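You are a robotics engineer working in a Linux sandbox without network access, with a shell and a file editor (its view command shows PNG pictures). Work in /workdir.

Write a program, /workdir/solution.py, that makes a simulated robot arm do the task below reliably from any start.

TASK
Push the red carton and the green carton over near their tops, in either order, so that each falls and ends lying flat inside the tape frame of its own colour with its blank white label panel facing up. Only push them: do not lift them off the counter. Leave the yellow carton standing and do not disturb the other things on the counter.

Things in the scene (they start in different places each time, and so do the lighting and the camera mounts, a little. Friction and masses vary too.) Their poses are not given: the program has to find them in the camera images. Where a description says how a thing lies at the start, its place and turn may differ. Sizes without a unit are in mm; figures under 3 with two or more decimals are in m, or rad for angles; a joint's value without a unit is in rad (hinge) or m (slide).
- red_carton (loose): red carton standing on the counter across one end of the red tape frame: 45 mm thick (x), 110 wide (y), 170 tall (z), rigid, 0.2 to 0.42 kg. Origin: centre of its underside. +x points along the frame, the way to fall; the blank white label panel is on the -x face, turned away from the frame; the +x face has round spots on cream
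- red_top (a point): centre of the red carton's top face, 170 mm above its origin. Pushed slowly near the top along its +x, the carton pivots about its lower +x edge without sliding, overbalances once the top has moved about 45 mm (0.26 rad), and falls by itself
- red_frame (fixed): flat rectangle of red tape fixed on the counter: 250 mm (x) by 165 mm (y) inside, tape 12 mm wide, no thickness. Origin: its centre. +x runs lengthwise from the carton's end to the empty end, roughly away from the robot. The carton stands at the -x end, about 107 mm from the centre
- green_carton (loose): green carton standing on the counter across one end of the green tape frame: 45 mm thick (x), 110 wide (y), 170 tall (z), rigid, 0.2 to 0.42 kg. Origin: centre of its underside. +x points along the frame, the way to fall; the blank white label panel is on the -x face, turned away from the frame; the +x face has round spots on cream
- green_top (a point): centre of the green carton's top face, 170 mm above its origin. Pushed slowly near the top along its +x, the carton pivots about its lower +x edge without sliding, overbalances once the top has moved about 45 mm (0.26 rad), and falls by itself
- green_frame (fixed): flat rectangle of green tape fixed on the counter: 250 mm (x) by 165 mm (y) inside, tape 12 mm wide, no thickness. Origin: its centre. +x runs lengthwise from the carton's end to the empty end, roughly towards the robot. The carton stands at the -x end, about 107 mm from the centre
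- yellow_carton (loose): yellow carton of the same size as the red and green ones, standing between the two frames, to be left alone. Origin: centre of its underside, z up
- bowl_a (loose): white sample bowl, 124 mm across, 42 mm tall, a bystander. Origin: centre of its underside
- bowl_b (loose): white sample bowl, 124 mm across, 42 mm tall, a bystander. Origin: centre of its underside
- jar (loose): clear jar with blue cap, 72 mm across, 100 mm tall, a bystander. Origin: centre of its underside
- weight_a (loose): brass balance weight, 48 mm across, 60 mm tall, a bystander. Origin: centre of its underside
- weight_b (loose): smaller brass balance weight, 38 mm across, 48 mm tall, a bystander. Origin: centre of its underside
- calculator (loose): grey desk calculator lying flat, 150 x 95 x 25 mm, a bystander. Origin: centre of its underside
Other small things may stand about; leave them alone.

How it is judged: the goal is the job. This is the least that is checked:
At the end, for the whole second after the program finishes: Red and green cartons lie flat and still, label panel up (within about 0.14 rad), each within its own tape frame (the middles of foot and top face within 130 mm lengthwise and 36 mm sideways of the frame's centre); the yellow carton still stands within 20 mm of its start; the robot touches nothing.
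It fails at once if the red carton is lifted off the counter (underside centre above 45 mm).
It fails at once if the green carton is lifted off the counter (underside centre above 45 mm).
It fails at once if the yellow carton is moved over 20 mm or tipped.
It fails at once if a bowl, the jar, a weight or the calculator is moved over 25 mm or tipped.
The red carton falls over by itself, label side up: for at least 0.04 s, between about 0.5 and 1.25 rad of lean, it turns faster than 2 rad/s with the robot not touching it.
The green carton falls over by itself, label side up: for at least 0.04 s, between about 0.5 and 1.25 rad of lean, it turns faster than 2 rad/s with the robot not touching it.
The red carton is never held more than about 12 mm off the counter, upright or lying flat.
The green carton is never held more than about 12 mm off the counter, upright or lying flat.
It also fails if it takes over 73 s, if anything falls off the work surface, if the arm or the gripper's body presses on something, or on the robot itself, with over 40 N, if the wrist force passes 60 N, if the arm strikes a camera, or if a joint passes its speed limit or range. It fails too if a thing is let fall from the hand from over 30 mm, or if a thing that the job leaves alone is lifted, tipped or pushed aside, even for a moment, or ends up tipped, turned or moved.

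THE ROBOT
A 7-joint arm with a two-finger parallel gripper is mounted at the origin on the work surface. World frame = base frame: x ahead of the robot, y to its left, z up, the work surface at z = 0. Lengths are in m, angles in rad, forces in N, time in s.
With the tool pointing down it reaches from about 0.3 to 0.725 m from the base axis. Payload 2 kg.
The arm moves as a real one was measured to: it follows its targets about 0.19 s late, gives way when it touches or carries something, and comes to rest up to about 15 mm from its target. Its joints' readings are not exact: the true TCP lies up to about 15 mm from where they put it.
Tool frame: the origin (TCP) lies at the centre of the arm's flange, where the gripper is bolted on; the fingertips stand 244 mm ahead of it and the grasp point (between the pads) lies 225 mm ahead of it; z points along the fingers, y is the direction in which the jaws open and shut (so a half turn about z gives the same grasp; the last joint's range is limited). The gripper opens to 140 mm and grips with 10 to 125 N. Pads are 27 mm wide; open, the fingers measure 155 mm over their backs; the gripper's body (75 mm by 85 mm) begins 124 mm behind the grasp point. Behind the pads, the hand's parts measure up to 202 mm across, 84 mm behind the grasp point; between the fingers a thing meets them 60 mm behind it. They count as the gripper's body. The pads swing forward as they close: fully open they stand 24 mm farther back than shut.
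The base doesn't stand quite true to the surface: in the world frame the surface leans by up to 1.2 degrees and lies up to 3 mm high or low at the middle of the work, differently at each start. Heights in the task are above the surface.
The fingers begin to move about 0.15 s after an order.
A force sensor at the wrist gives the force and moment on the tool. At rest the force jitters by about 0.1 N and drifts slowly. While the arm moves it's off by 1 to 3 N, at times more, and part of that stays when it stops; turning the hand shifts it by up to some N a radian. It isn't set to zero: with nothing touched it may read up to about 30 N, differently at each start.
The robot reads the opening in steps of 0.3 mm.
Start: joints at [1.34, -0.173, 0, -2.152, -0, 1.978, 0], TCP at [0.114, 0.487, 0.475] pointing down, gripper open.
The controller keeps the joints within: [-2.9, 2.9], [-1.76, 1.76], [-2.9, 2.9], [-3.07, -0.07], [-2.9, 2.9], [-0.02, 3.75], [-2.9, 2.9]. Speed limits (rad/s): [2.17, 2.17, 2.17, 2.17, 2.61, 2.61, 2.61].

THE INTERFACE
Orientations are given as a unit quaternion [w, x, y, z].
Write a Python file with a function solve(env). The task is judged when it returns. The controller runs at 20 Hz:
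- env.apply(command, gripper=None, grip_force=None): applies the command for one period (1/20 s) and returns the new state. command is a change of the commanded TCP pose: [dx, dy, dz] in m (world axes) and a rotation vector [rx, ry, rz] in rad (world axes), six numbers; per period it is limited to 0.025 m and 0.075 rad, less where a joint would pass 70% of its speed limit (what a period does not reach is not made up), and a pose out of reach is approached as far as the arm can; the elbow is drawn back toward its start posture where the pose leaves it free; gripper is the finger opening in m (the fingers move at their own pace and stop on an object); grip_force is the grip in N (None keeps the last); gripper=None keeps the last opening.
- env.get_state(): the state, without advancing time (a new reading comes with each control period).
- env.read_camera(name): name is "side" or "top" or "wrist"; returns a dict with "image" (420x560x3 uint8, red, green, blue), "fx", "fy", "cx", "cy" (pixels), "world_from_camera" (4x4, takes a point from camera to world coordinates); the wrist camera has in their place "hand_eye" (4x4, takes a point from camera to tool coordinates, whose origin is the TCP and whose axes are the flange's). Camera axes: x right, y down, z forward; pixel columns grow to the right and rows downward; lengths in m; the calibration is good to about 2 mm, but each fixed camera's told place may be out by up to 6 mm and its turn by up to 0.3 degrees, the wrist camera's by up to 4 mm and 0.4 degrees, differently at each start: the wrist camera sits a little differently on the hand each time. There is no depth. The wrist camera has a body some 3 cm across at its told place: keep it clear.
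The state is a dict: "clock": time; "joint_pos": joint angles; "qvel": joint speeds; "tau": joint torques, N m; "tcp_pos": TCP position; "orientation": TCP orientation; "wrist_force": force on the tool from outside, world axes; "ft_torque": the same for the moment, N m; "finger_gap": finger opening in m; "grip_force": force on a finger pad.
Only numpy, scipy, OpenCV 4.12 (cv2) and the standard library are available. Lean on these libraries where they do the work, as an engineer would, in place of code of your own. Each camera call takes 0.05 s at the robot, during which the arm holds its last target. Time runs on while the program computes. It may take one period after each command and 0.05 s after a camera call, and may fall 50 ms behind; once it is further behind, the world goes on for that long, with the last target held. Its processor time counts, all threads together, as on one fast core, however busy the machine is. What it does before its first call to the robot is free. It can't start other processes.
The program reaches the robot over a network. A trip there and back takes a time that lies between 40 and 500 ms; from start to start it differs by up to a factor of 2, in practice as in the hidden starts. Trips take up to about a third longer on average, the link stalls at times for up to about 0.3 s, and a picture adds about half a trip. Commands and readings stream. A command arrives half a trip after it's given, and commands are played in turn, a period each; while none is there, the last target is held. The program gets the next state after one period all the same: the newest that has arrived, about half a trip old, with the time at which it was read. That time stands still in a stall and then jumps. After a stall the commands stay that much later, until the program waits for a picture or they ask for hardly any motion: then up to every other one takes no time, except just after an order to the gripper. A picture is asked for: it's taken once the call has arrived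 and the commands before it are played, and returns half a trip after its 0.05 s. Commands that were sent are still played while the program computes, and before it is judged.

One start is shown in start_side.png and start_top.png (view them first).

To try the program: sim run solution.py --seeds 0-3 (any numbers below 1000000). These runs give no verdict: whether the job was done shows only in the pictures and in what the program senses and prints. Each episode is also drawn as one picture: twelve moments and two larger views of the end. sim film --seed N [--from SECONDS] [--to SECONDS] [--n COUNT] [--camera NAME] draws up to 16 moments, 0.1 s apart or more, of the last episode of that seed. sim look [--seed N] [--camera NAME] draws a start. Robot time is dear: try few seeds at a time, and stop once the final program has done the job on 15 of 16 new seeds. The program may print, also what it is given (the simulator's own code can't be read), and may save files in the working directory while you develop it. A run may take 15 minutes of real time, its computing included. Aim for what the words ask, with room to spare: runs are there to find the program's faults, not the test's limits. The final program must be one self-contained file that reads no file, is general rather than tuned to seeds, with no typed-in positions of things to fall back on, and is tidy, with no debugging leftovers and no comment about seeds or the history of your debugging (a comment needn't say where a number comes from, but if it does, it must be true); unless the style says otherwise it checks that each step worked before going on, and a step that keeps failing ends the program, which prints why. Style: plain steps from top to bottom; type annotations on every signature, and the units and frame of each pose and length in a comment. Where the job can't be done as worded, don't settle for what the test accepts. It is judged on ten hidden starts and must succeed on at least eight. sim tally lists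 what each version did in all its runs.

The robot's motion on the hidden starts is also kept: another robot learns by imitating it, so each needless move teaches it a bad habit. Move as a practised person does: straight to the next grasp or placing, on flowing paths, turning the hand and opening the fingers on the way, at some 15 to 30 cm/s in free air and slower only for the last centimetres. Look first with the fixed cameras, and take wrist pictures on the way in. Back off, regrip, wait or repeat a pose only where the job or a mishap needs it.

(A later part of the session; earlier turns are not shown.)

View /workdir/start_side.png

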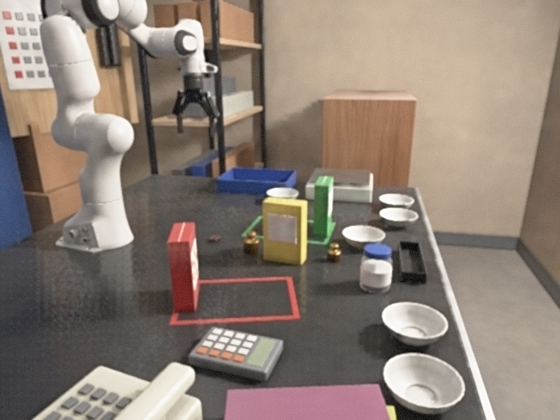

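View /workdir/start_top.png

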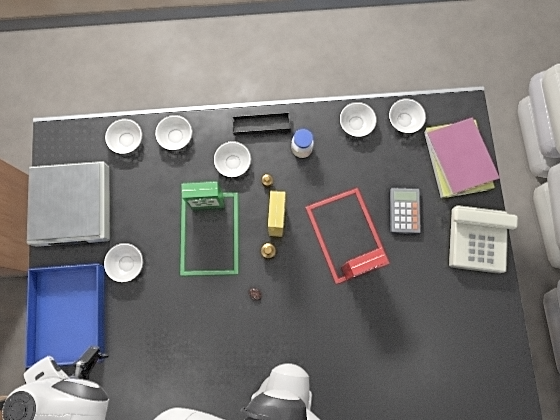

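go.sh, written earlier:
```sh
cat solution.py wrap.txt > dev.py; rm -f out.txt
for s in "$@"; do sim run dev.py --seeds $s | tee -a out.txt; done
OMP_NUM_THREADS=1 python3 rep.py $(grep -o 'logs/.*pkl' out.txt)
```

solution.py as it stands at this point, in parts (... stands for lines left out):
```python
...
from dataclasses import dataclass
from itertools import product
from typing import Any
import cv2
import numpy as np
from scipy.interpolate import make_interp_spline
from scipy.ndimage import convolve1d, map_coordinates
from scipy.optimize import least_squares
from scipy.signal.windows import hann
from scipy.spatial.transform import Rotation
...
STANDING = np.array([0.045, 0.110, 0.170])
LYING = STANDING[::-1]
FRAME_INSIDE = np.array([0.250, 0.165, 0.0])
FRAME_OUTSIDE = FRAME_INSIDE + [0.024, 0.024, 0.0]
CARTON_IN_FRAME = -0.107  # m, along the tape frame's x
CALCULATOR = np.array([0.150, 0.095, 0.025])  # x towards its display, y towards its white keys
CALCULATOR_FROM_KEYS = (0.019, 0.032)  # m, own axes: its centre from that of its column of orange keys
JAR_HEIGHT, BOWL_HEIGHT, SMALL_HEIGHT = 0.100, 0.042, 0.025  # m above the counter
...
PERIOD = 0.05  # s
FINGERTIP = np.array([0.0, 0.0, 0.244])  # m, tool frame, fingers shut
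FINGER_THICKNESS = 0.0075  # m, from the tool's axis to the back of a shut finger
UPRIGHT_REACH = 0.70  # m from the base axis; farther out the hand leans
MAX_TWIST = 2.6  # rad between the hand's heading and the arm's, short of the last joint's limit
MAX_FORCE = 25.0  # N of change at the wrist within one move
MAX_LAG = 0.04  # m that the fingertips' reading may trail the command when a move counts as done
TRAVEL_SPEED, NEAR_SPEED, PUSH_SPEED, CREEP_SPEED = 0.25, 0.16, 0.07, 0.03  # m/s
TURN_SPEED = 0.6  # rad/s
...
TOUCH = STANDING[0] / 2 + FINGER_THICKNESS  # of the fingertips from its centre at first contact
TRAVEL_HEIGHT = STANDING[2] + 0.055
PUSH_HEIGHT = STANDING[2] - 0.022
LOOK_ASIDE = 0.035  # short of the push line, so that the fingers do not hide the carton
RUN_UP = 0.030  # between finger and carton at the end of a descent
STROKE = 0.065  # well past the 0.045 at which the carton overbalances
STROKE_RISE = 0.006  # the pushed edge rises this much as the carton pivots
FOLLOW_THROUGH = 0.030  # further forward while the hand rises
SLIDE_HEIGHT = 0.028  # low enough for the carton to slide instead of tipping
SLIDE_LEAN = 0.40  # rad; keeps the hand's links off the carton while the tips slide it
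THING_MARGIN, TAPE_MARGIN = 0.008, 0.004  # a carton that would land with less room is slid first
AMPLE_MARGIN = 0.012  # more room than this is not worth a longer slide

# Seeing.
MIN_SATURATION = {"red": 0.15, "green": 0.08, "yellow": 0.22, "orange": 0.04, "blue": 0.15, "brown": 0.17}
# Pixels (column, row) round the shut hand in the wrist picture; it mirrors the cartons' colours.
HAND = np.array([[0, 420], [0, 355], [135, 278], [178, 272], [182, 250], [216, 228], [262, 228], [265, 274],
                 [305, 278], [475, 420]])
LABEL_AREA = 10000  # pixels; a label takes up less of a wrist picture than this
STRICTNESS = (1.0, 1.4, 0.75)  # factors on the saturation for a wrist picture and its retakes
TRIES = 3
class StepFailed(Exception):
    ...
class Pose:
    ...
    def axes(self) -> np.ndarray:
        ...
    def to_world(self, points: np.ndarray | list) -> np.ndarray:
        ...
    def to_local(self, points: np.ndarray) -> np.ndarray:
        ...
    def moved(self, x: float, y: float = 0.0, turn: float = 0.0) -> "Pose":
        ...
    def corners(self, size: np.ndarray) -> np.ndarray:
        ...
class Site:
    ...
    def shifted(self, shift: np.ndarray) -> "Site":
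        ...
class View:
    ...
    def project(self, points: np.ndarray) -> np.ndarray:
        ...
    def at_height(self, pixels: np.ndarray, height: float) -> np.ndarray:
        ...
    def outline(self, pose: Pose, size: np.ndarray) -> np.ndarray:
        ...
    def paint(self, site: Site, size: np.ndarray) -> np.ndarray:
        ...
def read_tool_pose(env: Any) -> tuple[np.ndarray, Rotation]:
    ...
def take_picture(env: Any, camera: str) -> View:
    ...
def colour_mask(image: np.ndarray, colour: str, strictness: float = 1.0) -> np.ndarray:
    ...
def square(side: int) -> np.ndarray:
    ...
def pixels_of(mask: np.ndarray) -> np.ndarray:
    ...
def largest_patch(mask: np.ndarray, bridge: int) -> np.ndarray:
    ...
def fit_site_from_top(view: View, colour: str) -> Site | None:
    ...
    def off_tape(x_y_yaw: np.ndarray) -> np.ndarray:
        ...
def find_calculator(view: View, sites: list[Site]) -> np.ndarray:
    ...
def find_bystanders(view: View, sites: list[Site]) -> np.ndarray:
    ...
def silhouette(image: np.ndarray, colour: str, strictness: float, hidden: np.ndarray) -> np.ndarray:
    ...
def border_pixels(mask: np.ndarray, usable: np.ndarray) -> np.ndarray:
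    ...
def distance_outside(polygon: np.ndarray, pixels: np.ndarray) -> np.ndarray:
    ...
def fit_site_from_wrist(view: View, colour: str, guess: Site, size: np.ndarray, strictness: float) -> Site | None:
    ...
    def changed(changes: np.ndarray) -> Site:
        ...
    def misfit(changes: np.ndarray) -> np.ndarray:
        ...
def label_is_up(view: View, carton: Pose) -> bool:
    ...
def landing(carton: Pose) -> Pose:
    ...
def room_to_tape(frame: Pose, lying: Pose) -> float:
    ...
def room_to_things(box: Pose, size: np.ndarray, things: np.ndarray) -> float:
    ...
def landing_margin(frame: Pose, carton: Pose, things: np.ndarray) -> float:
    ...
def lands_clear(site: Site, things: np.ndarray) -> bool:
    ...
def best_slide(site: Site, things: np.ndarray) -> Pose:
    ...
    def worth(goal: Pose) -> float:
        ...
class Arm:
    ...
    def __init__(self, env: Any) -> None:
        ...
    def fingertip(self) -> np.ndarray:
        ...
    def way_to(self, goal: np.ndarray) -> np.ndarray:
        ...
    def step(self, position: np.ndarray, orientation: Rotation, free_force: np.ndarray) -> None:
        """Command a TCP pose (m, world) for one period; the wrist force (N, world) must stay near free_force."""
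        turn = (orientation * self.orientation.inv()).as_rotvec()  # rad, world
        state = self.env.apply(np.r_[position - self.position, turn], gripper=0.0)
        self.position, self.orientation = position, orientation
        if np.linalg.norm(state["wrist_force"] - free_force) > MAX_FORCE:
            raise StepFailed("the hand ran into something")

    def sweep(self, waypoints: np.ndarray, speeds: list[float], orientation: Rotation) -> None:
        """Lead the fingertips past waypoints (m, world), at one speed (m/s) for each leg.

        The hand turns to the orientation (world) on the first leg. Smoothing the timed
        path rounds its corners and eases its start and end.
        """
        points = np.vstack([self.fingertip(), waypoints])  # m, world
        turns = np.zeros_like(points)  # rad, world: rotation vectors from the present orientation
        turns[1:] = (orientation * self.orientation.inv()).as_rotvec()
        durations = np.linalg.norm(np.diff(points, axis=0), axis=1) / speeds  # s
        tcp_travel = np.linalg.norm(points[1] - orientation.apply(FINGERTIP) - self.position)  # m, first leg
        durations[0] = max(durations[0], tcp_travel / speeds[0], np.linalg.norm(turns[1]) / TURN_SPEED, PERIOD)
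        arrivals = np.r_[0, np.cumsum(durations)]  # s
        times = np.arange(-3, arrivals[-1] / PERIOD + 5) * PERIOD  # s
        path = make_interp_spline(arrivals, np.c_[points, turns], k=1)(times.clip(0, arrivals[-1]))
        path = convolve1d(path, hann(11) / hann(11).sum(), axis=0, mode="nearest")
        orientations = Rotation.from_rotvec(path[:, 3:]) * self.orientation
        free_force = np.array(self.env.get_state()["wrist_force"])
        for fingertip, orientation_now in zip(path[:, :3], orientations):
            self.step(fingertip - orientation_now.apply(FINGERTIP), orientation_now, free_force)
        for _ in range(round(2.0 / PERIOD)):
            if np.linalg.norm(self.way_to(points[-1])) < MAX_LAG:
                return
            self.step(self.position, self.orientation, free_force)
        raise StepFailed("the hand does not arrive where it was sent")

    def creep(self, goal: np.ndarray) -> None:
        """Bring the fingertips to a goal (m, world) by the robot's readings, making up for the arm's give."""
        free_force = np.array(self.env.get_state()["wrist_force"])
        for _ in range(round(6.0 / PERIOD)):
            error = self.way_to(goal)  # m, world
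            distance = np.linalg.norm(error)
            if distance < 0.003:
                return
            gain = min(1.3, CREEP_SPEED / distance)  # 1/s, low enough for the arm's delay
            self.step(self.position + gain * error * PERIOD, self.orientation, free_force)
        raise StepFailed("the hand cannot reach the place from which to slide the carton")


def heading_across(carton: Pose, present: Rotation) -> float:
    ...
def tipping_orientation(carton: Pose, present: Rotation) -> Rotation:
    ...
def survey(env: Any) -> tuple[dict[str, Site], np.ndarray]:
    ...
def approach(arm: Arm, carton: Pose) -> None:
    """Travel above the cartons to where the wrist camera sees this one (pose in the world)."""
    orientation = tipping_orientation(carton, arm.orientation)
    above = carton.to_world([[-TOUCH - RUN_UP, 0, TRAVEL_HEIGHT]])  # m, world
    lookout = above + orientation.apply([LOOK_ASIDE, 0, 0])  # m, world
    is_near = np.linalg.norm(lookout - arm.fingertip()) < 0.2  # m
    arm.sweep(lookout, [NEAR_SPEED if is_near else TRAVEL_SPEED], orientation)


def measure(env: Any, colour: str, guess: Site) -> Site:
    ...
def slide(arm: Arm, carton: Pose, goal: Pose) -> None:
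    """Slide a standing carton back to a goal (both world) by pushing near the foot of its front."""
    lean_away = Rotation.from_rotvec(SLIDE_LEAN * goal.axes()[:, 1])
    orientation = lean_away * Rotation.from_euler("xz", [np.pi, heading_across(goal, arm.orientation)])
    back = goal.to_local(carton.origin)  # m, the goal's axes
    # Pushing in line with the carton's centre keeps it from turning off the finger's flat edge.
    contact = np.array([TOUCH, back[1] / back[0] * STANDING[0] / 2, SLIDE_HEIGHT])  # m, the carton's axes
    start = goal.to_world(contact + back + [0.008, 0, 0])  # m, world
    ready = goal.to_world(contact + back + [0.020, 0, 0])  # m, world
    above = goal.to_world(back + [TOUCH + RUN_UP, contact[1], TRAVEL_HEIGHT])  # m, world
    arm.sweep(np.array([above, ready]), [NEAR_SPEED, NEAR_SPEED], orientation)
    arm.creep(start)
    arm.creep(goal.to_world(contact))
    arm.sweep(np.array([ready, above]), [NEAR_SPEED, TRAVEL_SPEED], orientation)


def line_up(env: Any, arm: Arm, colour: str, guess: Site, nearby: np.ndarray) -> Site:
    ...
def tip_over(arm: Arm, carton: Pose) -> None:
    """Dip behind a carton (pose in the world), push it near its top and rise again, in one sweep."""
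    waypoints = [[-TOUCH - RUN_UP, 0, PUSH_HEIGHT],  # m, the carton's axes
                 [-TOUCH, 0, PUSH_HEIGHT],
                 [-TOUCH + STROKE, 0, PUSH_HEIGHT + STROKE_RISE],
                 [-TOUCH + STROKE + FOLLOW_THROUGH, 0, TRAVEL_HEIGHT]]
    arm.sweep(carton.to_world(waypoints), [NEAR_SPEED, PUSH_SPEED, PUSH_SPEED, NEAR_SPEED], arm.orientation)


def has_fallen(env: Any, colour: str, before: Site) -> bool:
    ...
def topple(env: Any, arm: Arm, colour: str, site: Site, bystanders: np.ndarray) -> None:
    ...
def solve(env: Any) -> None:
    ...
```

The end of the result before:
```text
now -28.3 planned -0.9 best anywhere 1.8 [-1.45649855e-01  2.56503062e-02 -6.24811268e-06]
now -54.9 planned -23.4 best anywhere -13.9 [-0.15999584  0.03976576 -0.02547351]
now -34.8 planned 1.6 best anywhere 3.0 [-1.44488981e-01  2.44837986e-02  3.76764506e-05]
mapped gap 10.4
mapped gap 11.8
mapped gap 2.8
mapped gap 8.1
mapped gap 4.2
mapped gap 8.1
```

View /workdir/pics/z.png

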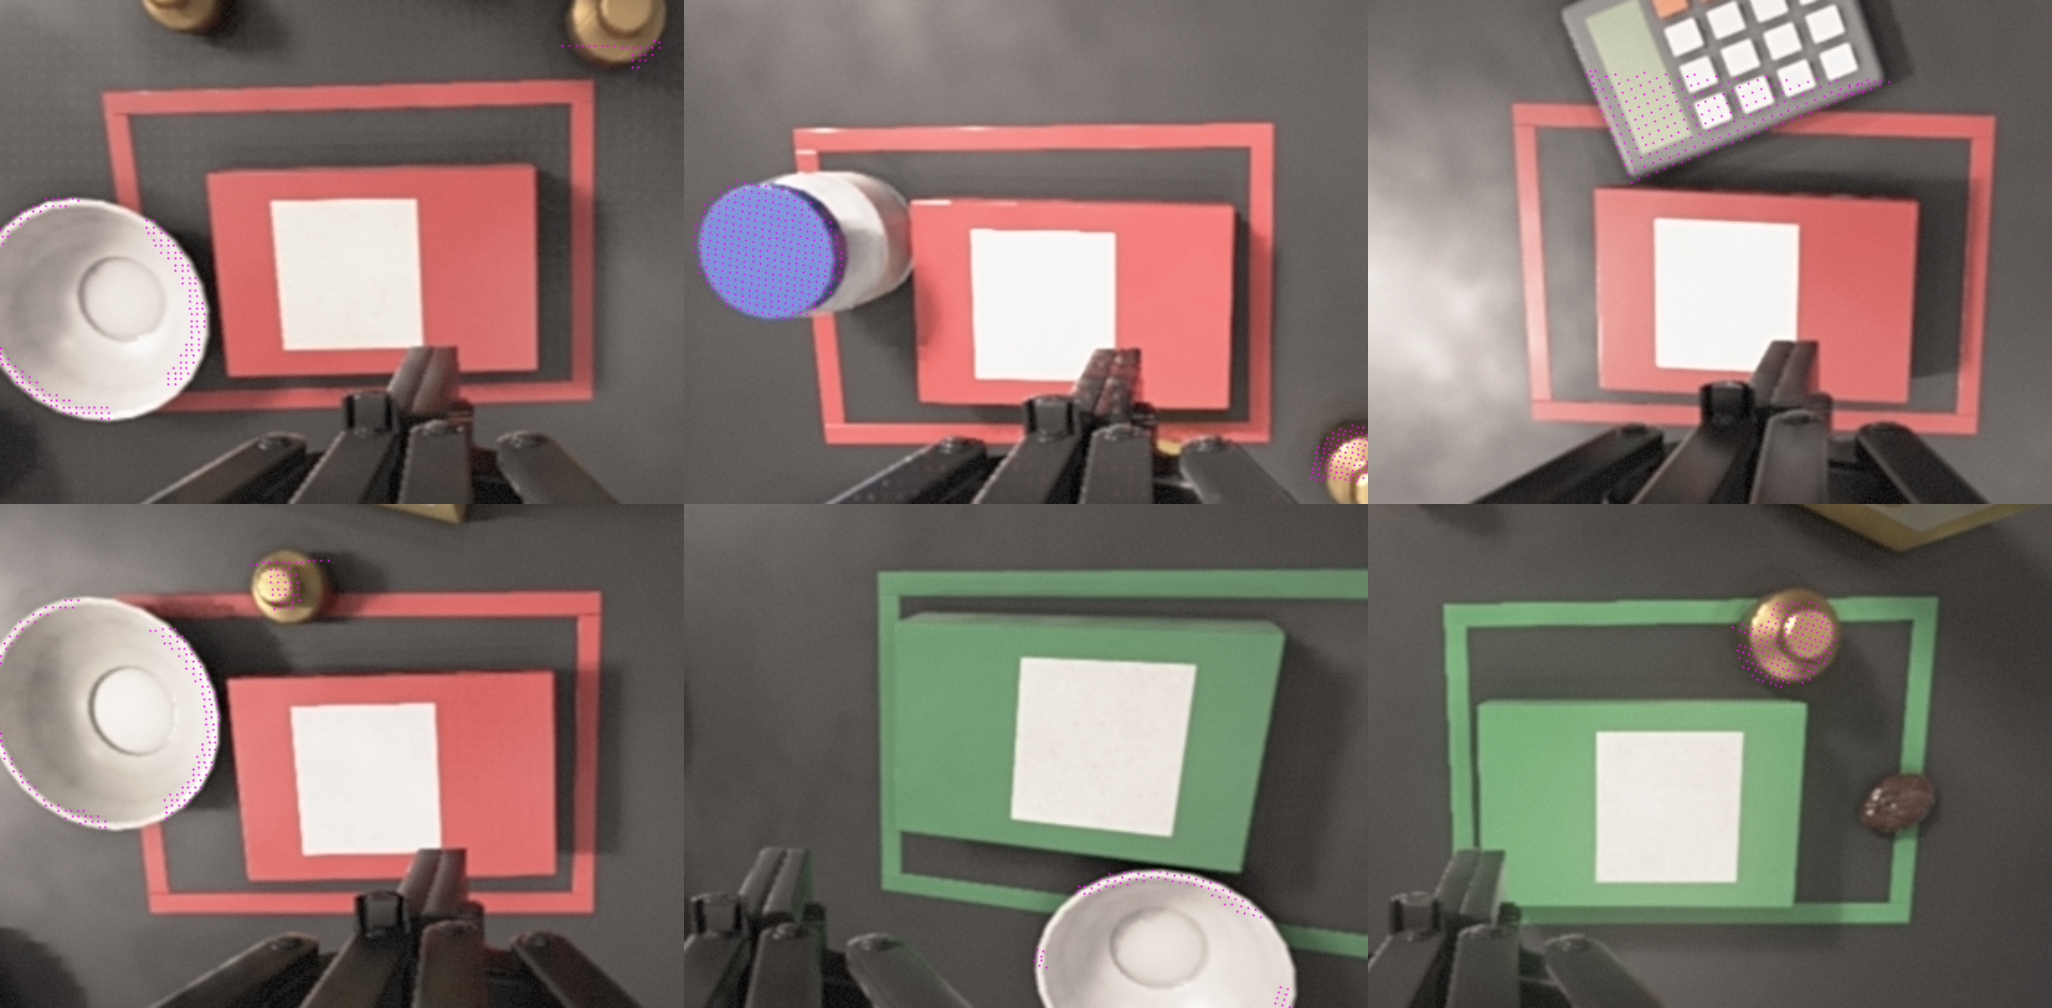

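```bash
cd /workdir; bash go.sh 3009 3010 3011 3012 3013 3014 3015 | grep -v -e "1 run" -e printed
```

View /workdir/pics/z.png

View /workdir/pics/d.png

```text
seed 3009: ran (14.37 s, 0.07 s of it while the program computed)
  peaks (forces smoothed over 0.04 s; joint_speed as a share of its limit): {'wrist_N': 1.63, 'joint_speed': 0.27}
    The green carton lies label up, 19 mm clear of its tape.
    The red carton lies label up, 18 mm clear of its tape.
    logs/1799219761181805066.pkl
seed 3009 drawn, picture: /workdir/pics/film_46_3009.png
seed 3010: ran (14.93 s, 0.07 s of it while the program computed)
  peaks (forces smoothed over 0.04 s; joint_speed as a share of its limit): {'wrist_N': 1.48, 'joint_speed': 0.26}
    The green carton lies label up, 25 mm clear of its tape.
    The red carton lies label up, 23 mm clear of its tape.
    logs/1799219773318130311.pkl
seed 3010 drawn, picture: /workdir/pics/film_47_3010.png
seed 3011: ran (12.99 s, 0.06 s of it while the program computed)
  peaks (forces smoothed over 0.04 s; joint_speed as a share of its limit): {'wrist_N': 1.6, 'joint_speed': 0.32}
    The red carton lies label up, 18 mm clear of its tape.
    The green carton lies label up, 23 mm clear of its tape.
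    logs/1799219784570556988.pkl
seed 3011 drawn, picture: /workdir/pics/film_48_3011.png
seed 3012: ran (13.99 s, 0.06 s of it while the program computed)
  peaks (forces smoothed over 0.04 s; joint_speed as a share of its limit): {'wrist_N': 1.6, 'joint_speed': 0.35}
    The green carton lies label up, 22 mm clear of its tape.
    The red carton lies label up, 14 mm clear of its tape.
    logs/1799219798985733318.pkl
seed 3012 drawn, picture: /workdir/pics/film_49_3012.png
seed 3013: ran (15.47 s, 0.07 s of it while the program computed)
  peaks (forces smoothed over 0.04 s; joint_speed as a share of its limit): {'wrist_N': 1.61, 'joint_speed': 0.33}
    The green carton lies label up, 22 mm clear of its tape.
    The red carton lies label up, 24 mm clear of its tape.
    logs/1799219813216080103.pkl
seed 3013 drawn, picture: /workdir/pics/film_50_3013.png
seed 3014: ran (14.68 s, 0.09 s of it while the program computed)
  peaks (forces smoothed over 0.04 s; joint_speed as a share of its limit): {'wrist_N': 1.63, 'joint_speed': 0.34}
    The green carton lies label up, 23 mm clear of its tape.
    The red carton lies label up, 19 mm clear of its tape.
    logs/1799219828320838451.pkl
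seed 3014 drawn, picture: /workdir/pics/film_51_3014.png
seed 3015: ran (44.64 s, 0.48 s of it while the program computed)
  peaks (forces smoothed over 0.04 s; joint_speed as a share of its limit): {'wrist_N': 2.41, 'joint_speed': 0.62}
    The green carton lies label up, 16 mm clear of its tape.
    The red carton's landing has 3 mm of room: sliding it first.
    The red carton's landing has 4 mm of room: sliding it first.
    The red carton's landing has 7 mm of room: sliding it first.
    The red carton lies label up, 18 mm clear of its tape.
    logs/1799219865269519179.pkl
seed 3015 drawn, picture: /workdir/pics/film_52_3015.png
logs/1799219761181805066.pkl q7 min -2.15 q4 max -1.65
   green S frame shift [17.7  1.5 -1.3] z -1 carton [-110.3    3.1    1.1] expected [-107.    0.    0.] 37ms
   green L frame shift [ 8.6 -4.4 -3. ] z -4 carton [-0.5  6.9  1.9] expected [-2.8  4.2  1.1] 30ms
The green carton lies label up, 19 mm clear of its tape.
   red S frame shift [10.9 -6.6  1.8] z 2 carton [-100.2    2.3    6.8] expected [-107.   -0.    0.] 39ms
   red L frame shift [-2.8 -5.3 -4.4] z -3 carton [8.8 4.8 5.3] expected [7.1 9.6 6.8] 41ms
The red carton lies label up, 18 mm clear of its tape.
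logs/1799219773318130311.pkl q7 min -1.83 q4 max -1.53
   green S frame shift [14.9 -3.7  0.2] z 0 carton [-101.5   -4.9    1.3] expected [-107.    0.    0.] 41ms
   green L frame shift [ 8.  -2.8 -4.1] z -4 carton [ 8.3 -1.6  1.5] expected [ 6.  -3.5  1.3] 32ms
The green carton lies label up, 25 mm clear of its tape.
   red S frame shift [  8.6 -12.7  13.3] z 13 carton [-104.2   -1.8    4.1] expected [-107.   -0.    0.] 44ms
   red L frame shift [-3.5 -8.5 -9.9] z 3 carton [ 7.7 -3.6  1.2] expected [3.2 2.6 4.1] 38ms
The red carton lies label up, 23 mm clear of its tape.
logs/1799219784570556988.pkl q7 min -2.15 q4 max -1.49
   red S frame shift [16.9 -3.8  0.4] z 0 carton [-113.1    8.9    4.8] expected [-107.    0.    0.] 47ms
   red L frame shift [ 1.4 -6.4  1. ] z 1 carton [-1.6  7.   2.5] expected [-5.7 14.   4.8] 39ms
The red carton lies label up, 18 mm clear of its tape.
   green S frame shift [12.7 -5.   5.1] z 5 carton [-109.    -1.6   -0.1] expected [-107.    0.    0.] 42ms
   green L frame shift [ 5.3 -7.9 -4.8] z 0 carton [-1.5  4.8  0.1] expected [-1.5 -1.7 -0.1] 34ms
The green carton lies label up, 23 mm clear of its tape.
logs/1799219798985733318.pkl q7 min -1.76 q4 max -1.32
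   green S frame shift [13.1 -4.2  0. ] z 0 carton [-103.9   -8.7    3.8] expected [-107.    0.    0.] 33ms
   green L frame shift [ 5.3 -1.4 -0.5] z -0 carton [ 0.9 -1.5  4.4] expected [ 3.5 -4.6  3.8] 34ms
The green carton lies label up, 22 mm clear of its tape.
   red S frame shift [11.9 -6.6  9. ] z 9 carton [-106.3    8.8    6.6] expected [-107.    0.    0.] 35ms
   red L frame shift [-3.4 -6.7 -4.3] z 5 carton [1.6 9.7 5.2] expected [ 1.  15.8  6.6] 41ms
The red carton lies label up, 14 mm clear of its tape.
logs/1799219813216080103.pkl q7 min -1.95 q4 max -1.42
   green S frame shift [-0.2 -8.3 -0.3] z -0 carton [-112.5   -2.2   -2.9] expected [-107.   -0.    0.] 33ms
   green L frame shift [ 9.8 -7.8 -6.2] z -6 carton [-1.  -3.3 -2.4] expected [-5.  -5.3 -2.9] 34ms
The green carton lies label up, 22 mm clear of its tape.
   red S frame shift [  2.  -13.2   5.5] z 6 carton [-105.9    8.3   -1.4] expected [-107.   -0.    0.] 38ms
   red L frame shift [-8.9 -7.  -9.9] z -4 carton [ 3.1  1.7 -2.1] expected [ 1.6  6.8 -1.4] 37ms
The red carton lies label up, 24 mm clear of its tape.
logs/1799219828320838451.pkl q7 min -2.60 q4 max -1.41
   green S frame shift [ 10.8 -10.2   0.5] z 0 carton [-106.5   -5.    -0.4] expected [-107.    0.    0.] 37ms
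   green L frame shift [ 7.8 -4.8 -3.8] z -3 carton [ 4.1 -3.3 -1.2] expected [ 1.  -5.4 -0.4] 34ms
The green carton lies label up, 23 mm clear of its tape.
   red S frame shift [  9.  -16.8   6.4] z 6 carton [-107.9    0.5   -4.7] expected [-107.    0.    0.] 39ms
   red L frame shift [-4.8 -9.  -5.1] z 1 carton [ 1.4 -4.8 -3.9] expected [-0.5 -4.6 -4.7] 34ms
The red carton lies label up, 19 mm clear of its tape.
logs/1799219865269519179.pkl q7 min -1.77 q4 max -0.57
   green S frame shift [ 6.4 -9.3  5.1] z 5 carton [-101.9   -0.7   -6.1] expected [-107.    0.    0.] 35ms
   green L frame shift [ 8.6 -5.4 -3.9] z 1 carton [ 2.4 -6.5 -5.4] expected [ 5.4 -7.3 -6.1] 31ms
The green carton lies label up, 16 mm clear of its tape.
   red S frame shift [ 10.9 -15.8   5.3] z 5 carton [-110.4    1.6   -1.7] expected [-107.   -0.    0.] 40ms
   red S frame shift [-3.7 -7.7  1.1] z 6 carton [-110.3    1.2   -1.4] expected [-110.4    1.6   -1.7] 38ms
The red carton's landing has 3 mm of room: sliding it first.
   red S frame shift [ 1.8 -1.5 -6.5] z -0 carton [-116.4    2.9   -2.3] expected [-118.4   -2.7   -4.4] 40ms
   red S frame shift [-0.3 -0.3 -0. ] z -0 carton [-116.9    3.4   -2.7] expected [-116.4    2.9   -2.3] 40ms
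The red carton's landing has 4 mm of room: sliding it first.
   red S frame shift [ 0.5 -0.  -1.3] z -1 carton [-120.4    3.4   -4. ] expected [-124.9    1.    -5.7] 40ms
   red S frame shift [-0.2  0.1  1. ] z -0 carton [-121.4    3.4   -4.4] expected [-120.4    3.4   -4. ] 39ms
The red carton's landing has 7 mm of room: sliding it first.
   red S frame shift [0.1 0.1 0.2] z -0 carton [-124.9    3.    -3.8] expected [-129.5   -0.2   -4.4] 39ms
   red S frame shift [-0.1 -0.2 -0.7] z -1 carton [-125.4    3.5   -4.2] expected [-124.9    3.    -3.8] 39ms
   red L frame shift [-2.7  2.  -0. ] z -1 carton [-19.5  -4.8  -5.3] expected [-18.   -1.   -4.2] 41ms
The red carton lies label up, 18 mm clear of its tape.
```

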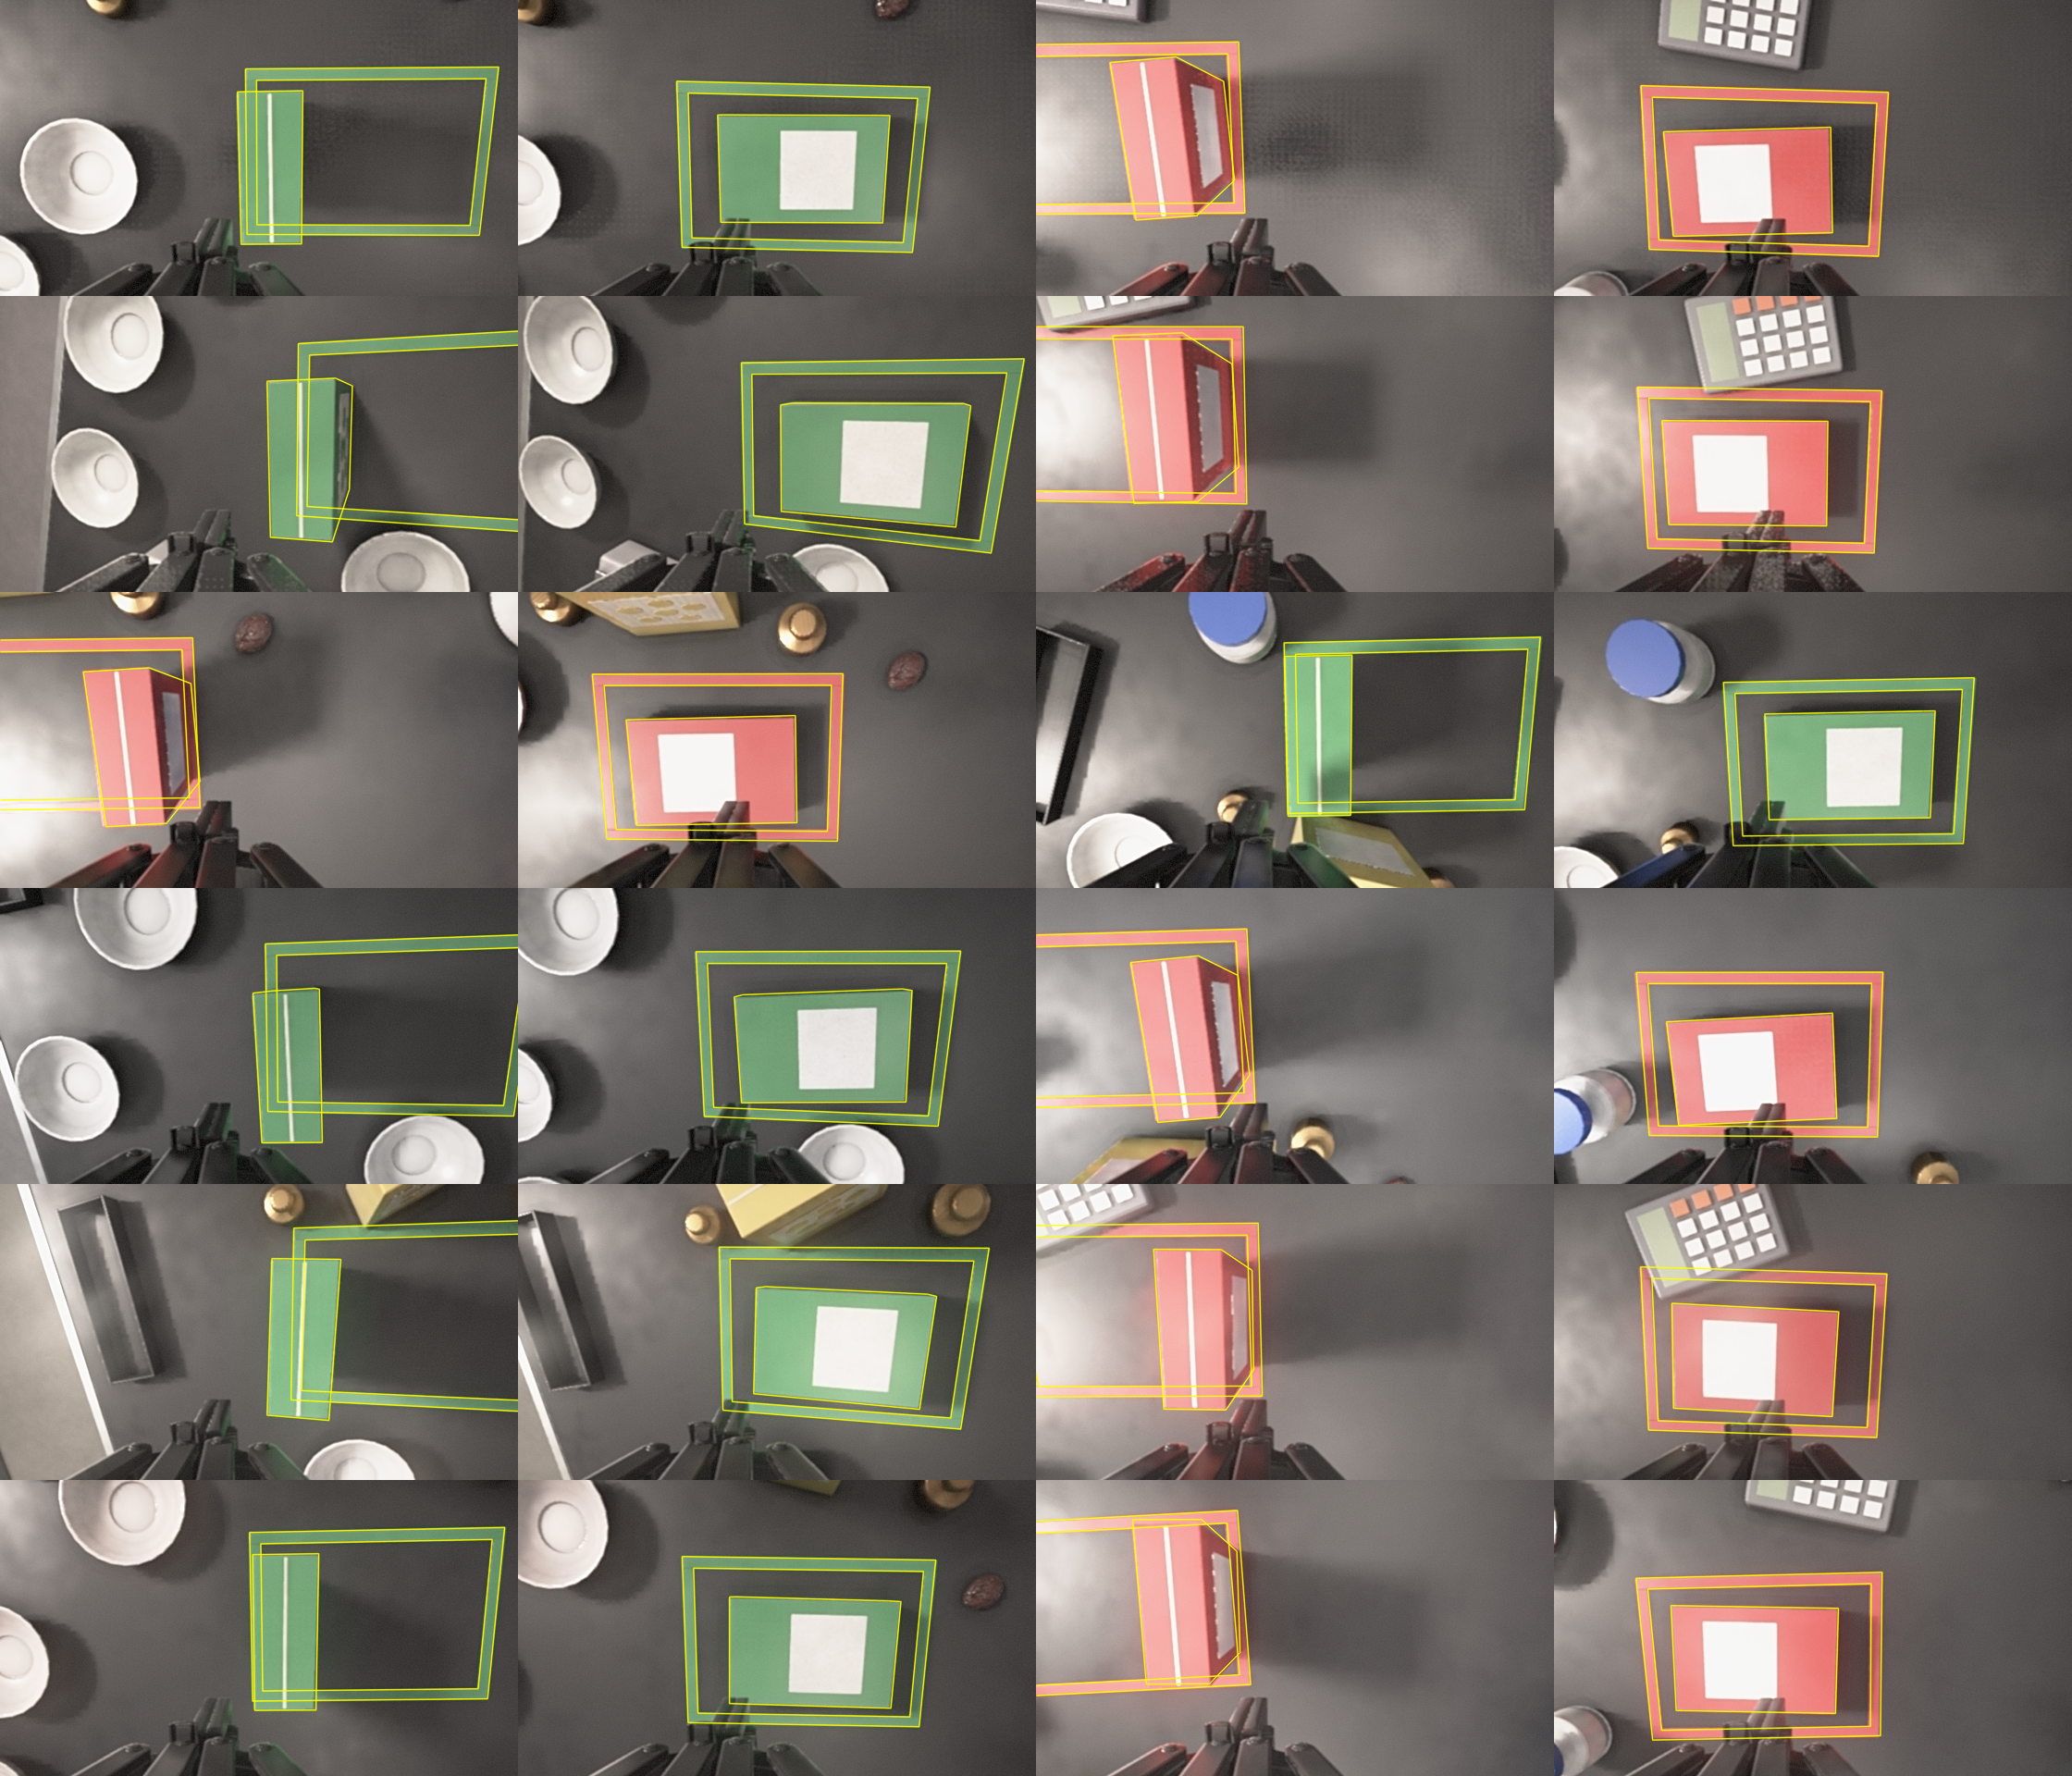

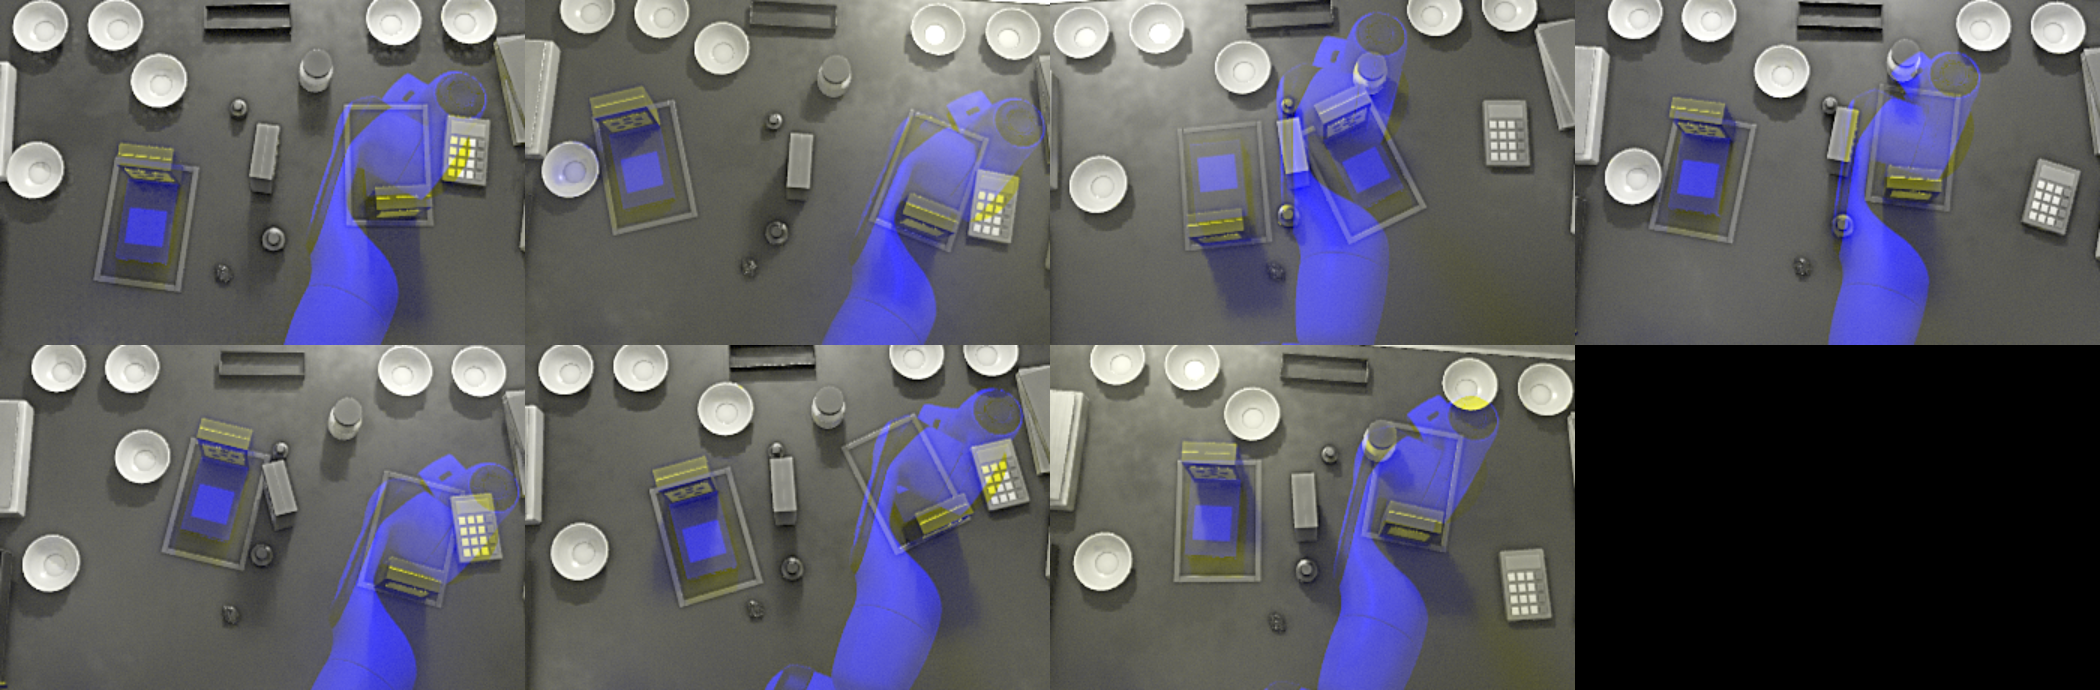

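```bash
cd /workdir; cp solution.py v3.py; python3 - <<'E'
s=open('solution.py').read()
def R(a,b):
    global s
    assert s.count(a)==1,a
    s=s.replace(a,b)
a=s.index("    def sweep("); b=s.index("        arrivals = np.r_")
s=s[:a]+'''    def sweep(self, waypoints: np.ndarray, orientations: list[Rotation], speeds: list[float]) -> None:
        """Lead the fingertips past waypoints (m, world), each with its orientation (world) and speed (m/s).

        Smoothing the timed path rounds its corners and eases its start and end.
        """
        points = np.vstack([self.fingertip(), waypoints])  # m, world
        keys = Rotation.concatenate([self.orientation, *orientations])
        turns = (keys * self.orientation.inv()).as_rotvec()  # rad, world: from the present orientation
        tip_travel, tcp_travel, angles = (np.linalg.norm(np.diff(values, axis=0), axis=1)  # m, m, rad
                                          for values in (points, points - keys.apply(FINGERTIP), turns))
        durations = np.max([tip_travel / speeds, tcp_travel / speeds, angles / TURN_SPEED], axis=0).clip(PERIOD)  # s
'''+s[b:]
R('''        orientations = Rotation.from_rotvec(path[:, 3:]) * self.orientation
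        free_force = np.array(self.env.get_state()["wrist_force"])
        for fingertip, orientation_now in zip(path[:, :3], orientations):
            self.step(fingertip - orientation_now.apply(FINGERTIP), orientation_now, free_force)
''','''        free_force = np.array(self.env.get_state()["wrist_force"])
        for fingertip, orientation in zip(path[:, :3], Rotation.from_rotvec(path[:, 3:]) * self.orientation):
            self.step(fingertip - orientation.apply(FINGERTIP), orientation, free_force)
''')
R("arm.sweep(lookout, [NEAR_SPEED if is_near else TRAVEL_SPEED], orientation)","arm.sweep(lookout, [orientation], [NEAR_SPEED if is_near else TRAVEL_SPEED])")
R('''    orientation = lean_away * Rotation.from_euler("xz", [np.pi, heading_across(goal, arm.orientation)])
''','''    leaning = lean_away * Rotation.from_euler("xz", [np.pi, heading_across(goal, arm.orientation)])  # world
    upright = arm.orientation  # world
''')
R("arm.sweep(np.array([above, ready]), [NEAR_SPEED, NEAR_SPEED], orientation)","arm.sweep(np.array([above, ready]), [upright, leaning], [NEAR_SPEED, NEAR_SPEED])")
R("arm.sweep(np.array([ready, above]), [NEAR_SPEED, TRAVEL_SPEED], orientation)","arm.sweep(np.array([ready, above]), [leaning, upright], [NEAR_SPEED, NEAR_SPEED])")
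R("[NEAR_SPEED, PUSH_SPEED, PUSH_SPEED, NEAR_SPEED], arm.orientation)","[arm.orientation] * 4, [NEAR_SPEED, PUSH_SPEED, PUSH_SPEED, NEAR_SPEED])")
R("AMPLE_MARGIN = 0.012","AMPLE_MARGIN = 0.018")
open('solution.py','w').write(s)
E
awk 'length>120' solution.py; bash go.sh 3015 142 | grep -v -e "1 run" -e printed; sim film --seed 3015 --from 9.5 --to 21 --n 16 --camera side
```

```text
seed 3015: ran (24.2 s, 0.17 s of it while the program computed)
  peaks (forces smoothed over 0.04 s; joint_speed as a share of its limit): {'wrist_N': 1.45, 'joint_speed': 0.32}
    The green carton lies label up, 16 mm clear of its tape.
    The red carton's landing has 3 mm of room: sliding it first.
    The red carton lies label up, 16 mm clear of its tape.
    logs/1799219924947592466.pkl
seed 3015 drawn, picture: /workdir/pics/film_53_3015.png
seed 142: ran (24.89 s, 0.15 s of it while the program computed)
  peaks (forces smoothed over 0.04 s; joint_speed as a share of its limit): {'wrist_N': 18.96, 'joint_speed': 0.64}
    The green carton's landing has -12 mm of room: sliding it first.
    The green carton lies label up, 3 mm clear of its tape.
    The red carton lies label up, 22 mm clear of its tape.
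    logs/1799219947363195478.pkl
seed 142 drawn, picture: /workdir/pics/film_54_142.png
logs/1799219924947592466.pkl q7 min -1.80 q4 max -1.13
   green S frame shift [ 6.4 -9.3  5.1] z 5 carton [-101.9   -0.7   -6.1] expected [-107.    0.    0.] 34ms
   green L frame shift [ 8.6 -5.4 -3.9] z 1 carton [ 2.4 -6.5 -5.4] expected [ 5.4 -7.3 -6.1] 30ms
The green carton lies label up, 16 mm clear of its tape.
   red S frame shift [ 10.9 -15.8   5.3] z 5 carton [-110.4    1.6   -1.7] expected [-107.   -0.    0.] 38ms
   red S frame shift [-3.7 -7.7  1.1] z 6 carton [-110.3    1.2   -1.4] expected [-110.4    1.6   -1.7] 35ms
The red carton's landing has 3 mm of room: sliding it first.
   red S frame shift [ 5.  -3.  -5.3] z 1 carton [-127.6   -0.2   -3.8] expected [-127.4   -4.2   -4.4] 38ms
   red L frame shift [-5.6  2.9 -1.7] z -1 carton [-21.8  -7.4  -4.3] expected [-20.1  -4.3  -3.8] 38ms
The red carton lies label up, 16 mm clear of its tape.
logs/1799219947363195478.pkl q7 min -2.34 q4 max -1.69
   green S frame shift [ 6.2 -6.8  2.5] z 2 carton [-102.    -3.2   -5. ] expected [-107.   -0.    0.] 36ms
   green S frame shift [ 8.9 -8.2 -0.6] z 2 carton [-101.    -3.1   -4.5] expected [-102.    -3.2   -5. ] 33ms
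The green carton's landing has -12 mm of room: sliding it first.
   green S frame shift [-6.   0.2 -0.3] z 2 carton [-141.9  -15.3    1.7] expected [-133.4  -12.3    1.5] 34ms
   green L frame shift [ 8.5  0.3 -4.9] z -3 carton [-36.2 -14.1   1.6] expected [-34.4 -13.6   1.7] 31ms
The green carton lies label up, 3 mm clear of its tape.
   red S frame shift [12.8 -8.8  0.8] z 1 carton [-106.7    1.8   -3.8] expected [-107.   -0.    0.] 36ms
   red L frame shift [ -8.  -10.5  -6.5] z -6 carton [-0.3 -3.6 -2.8] expected [ 0.7 -2.2 -3.8] 33ms
The red carton lies label up, 22 mm clear of its tape.
picture: /workdir/pics/part_3_3015.png
```

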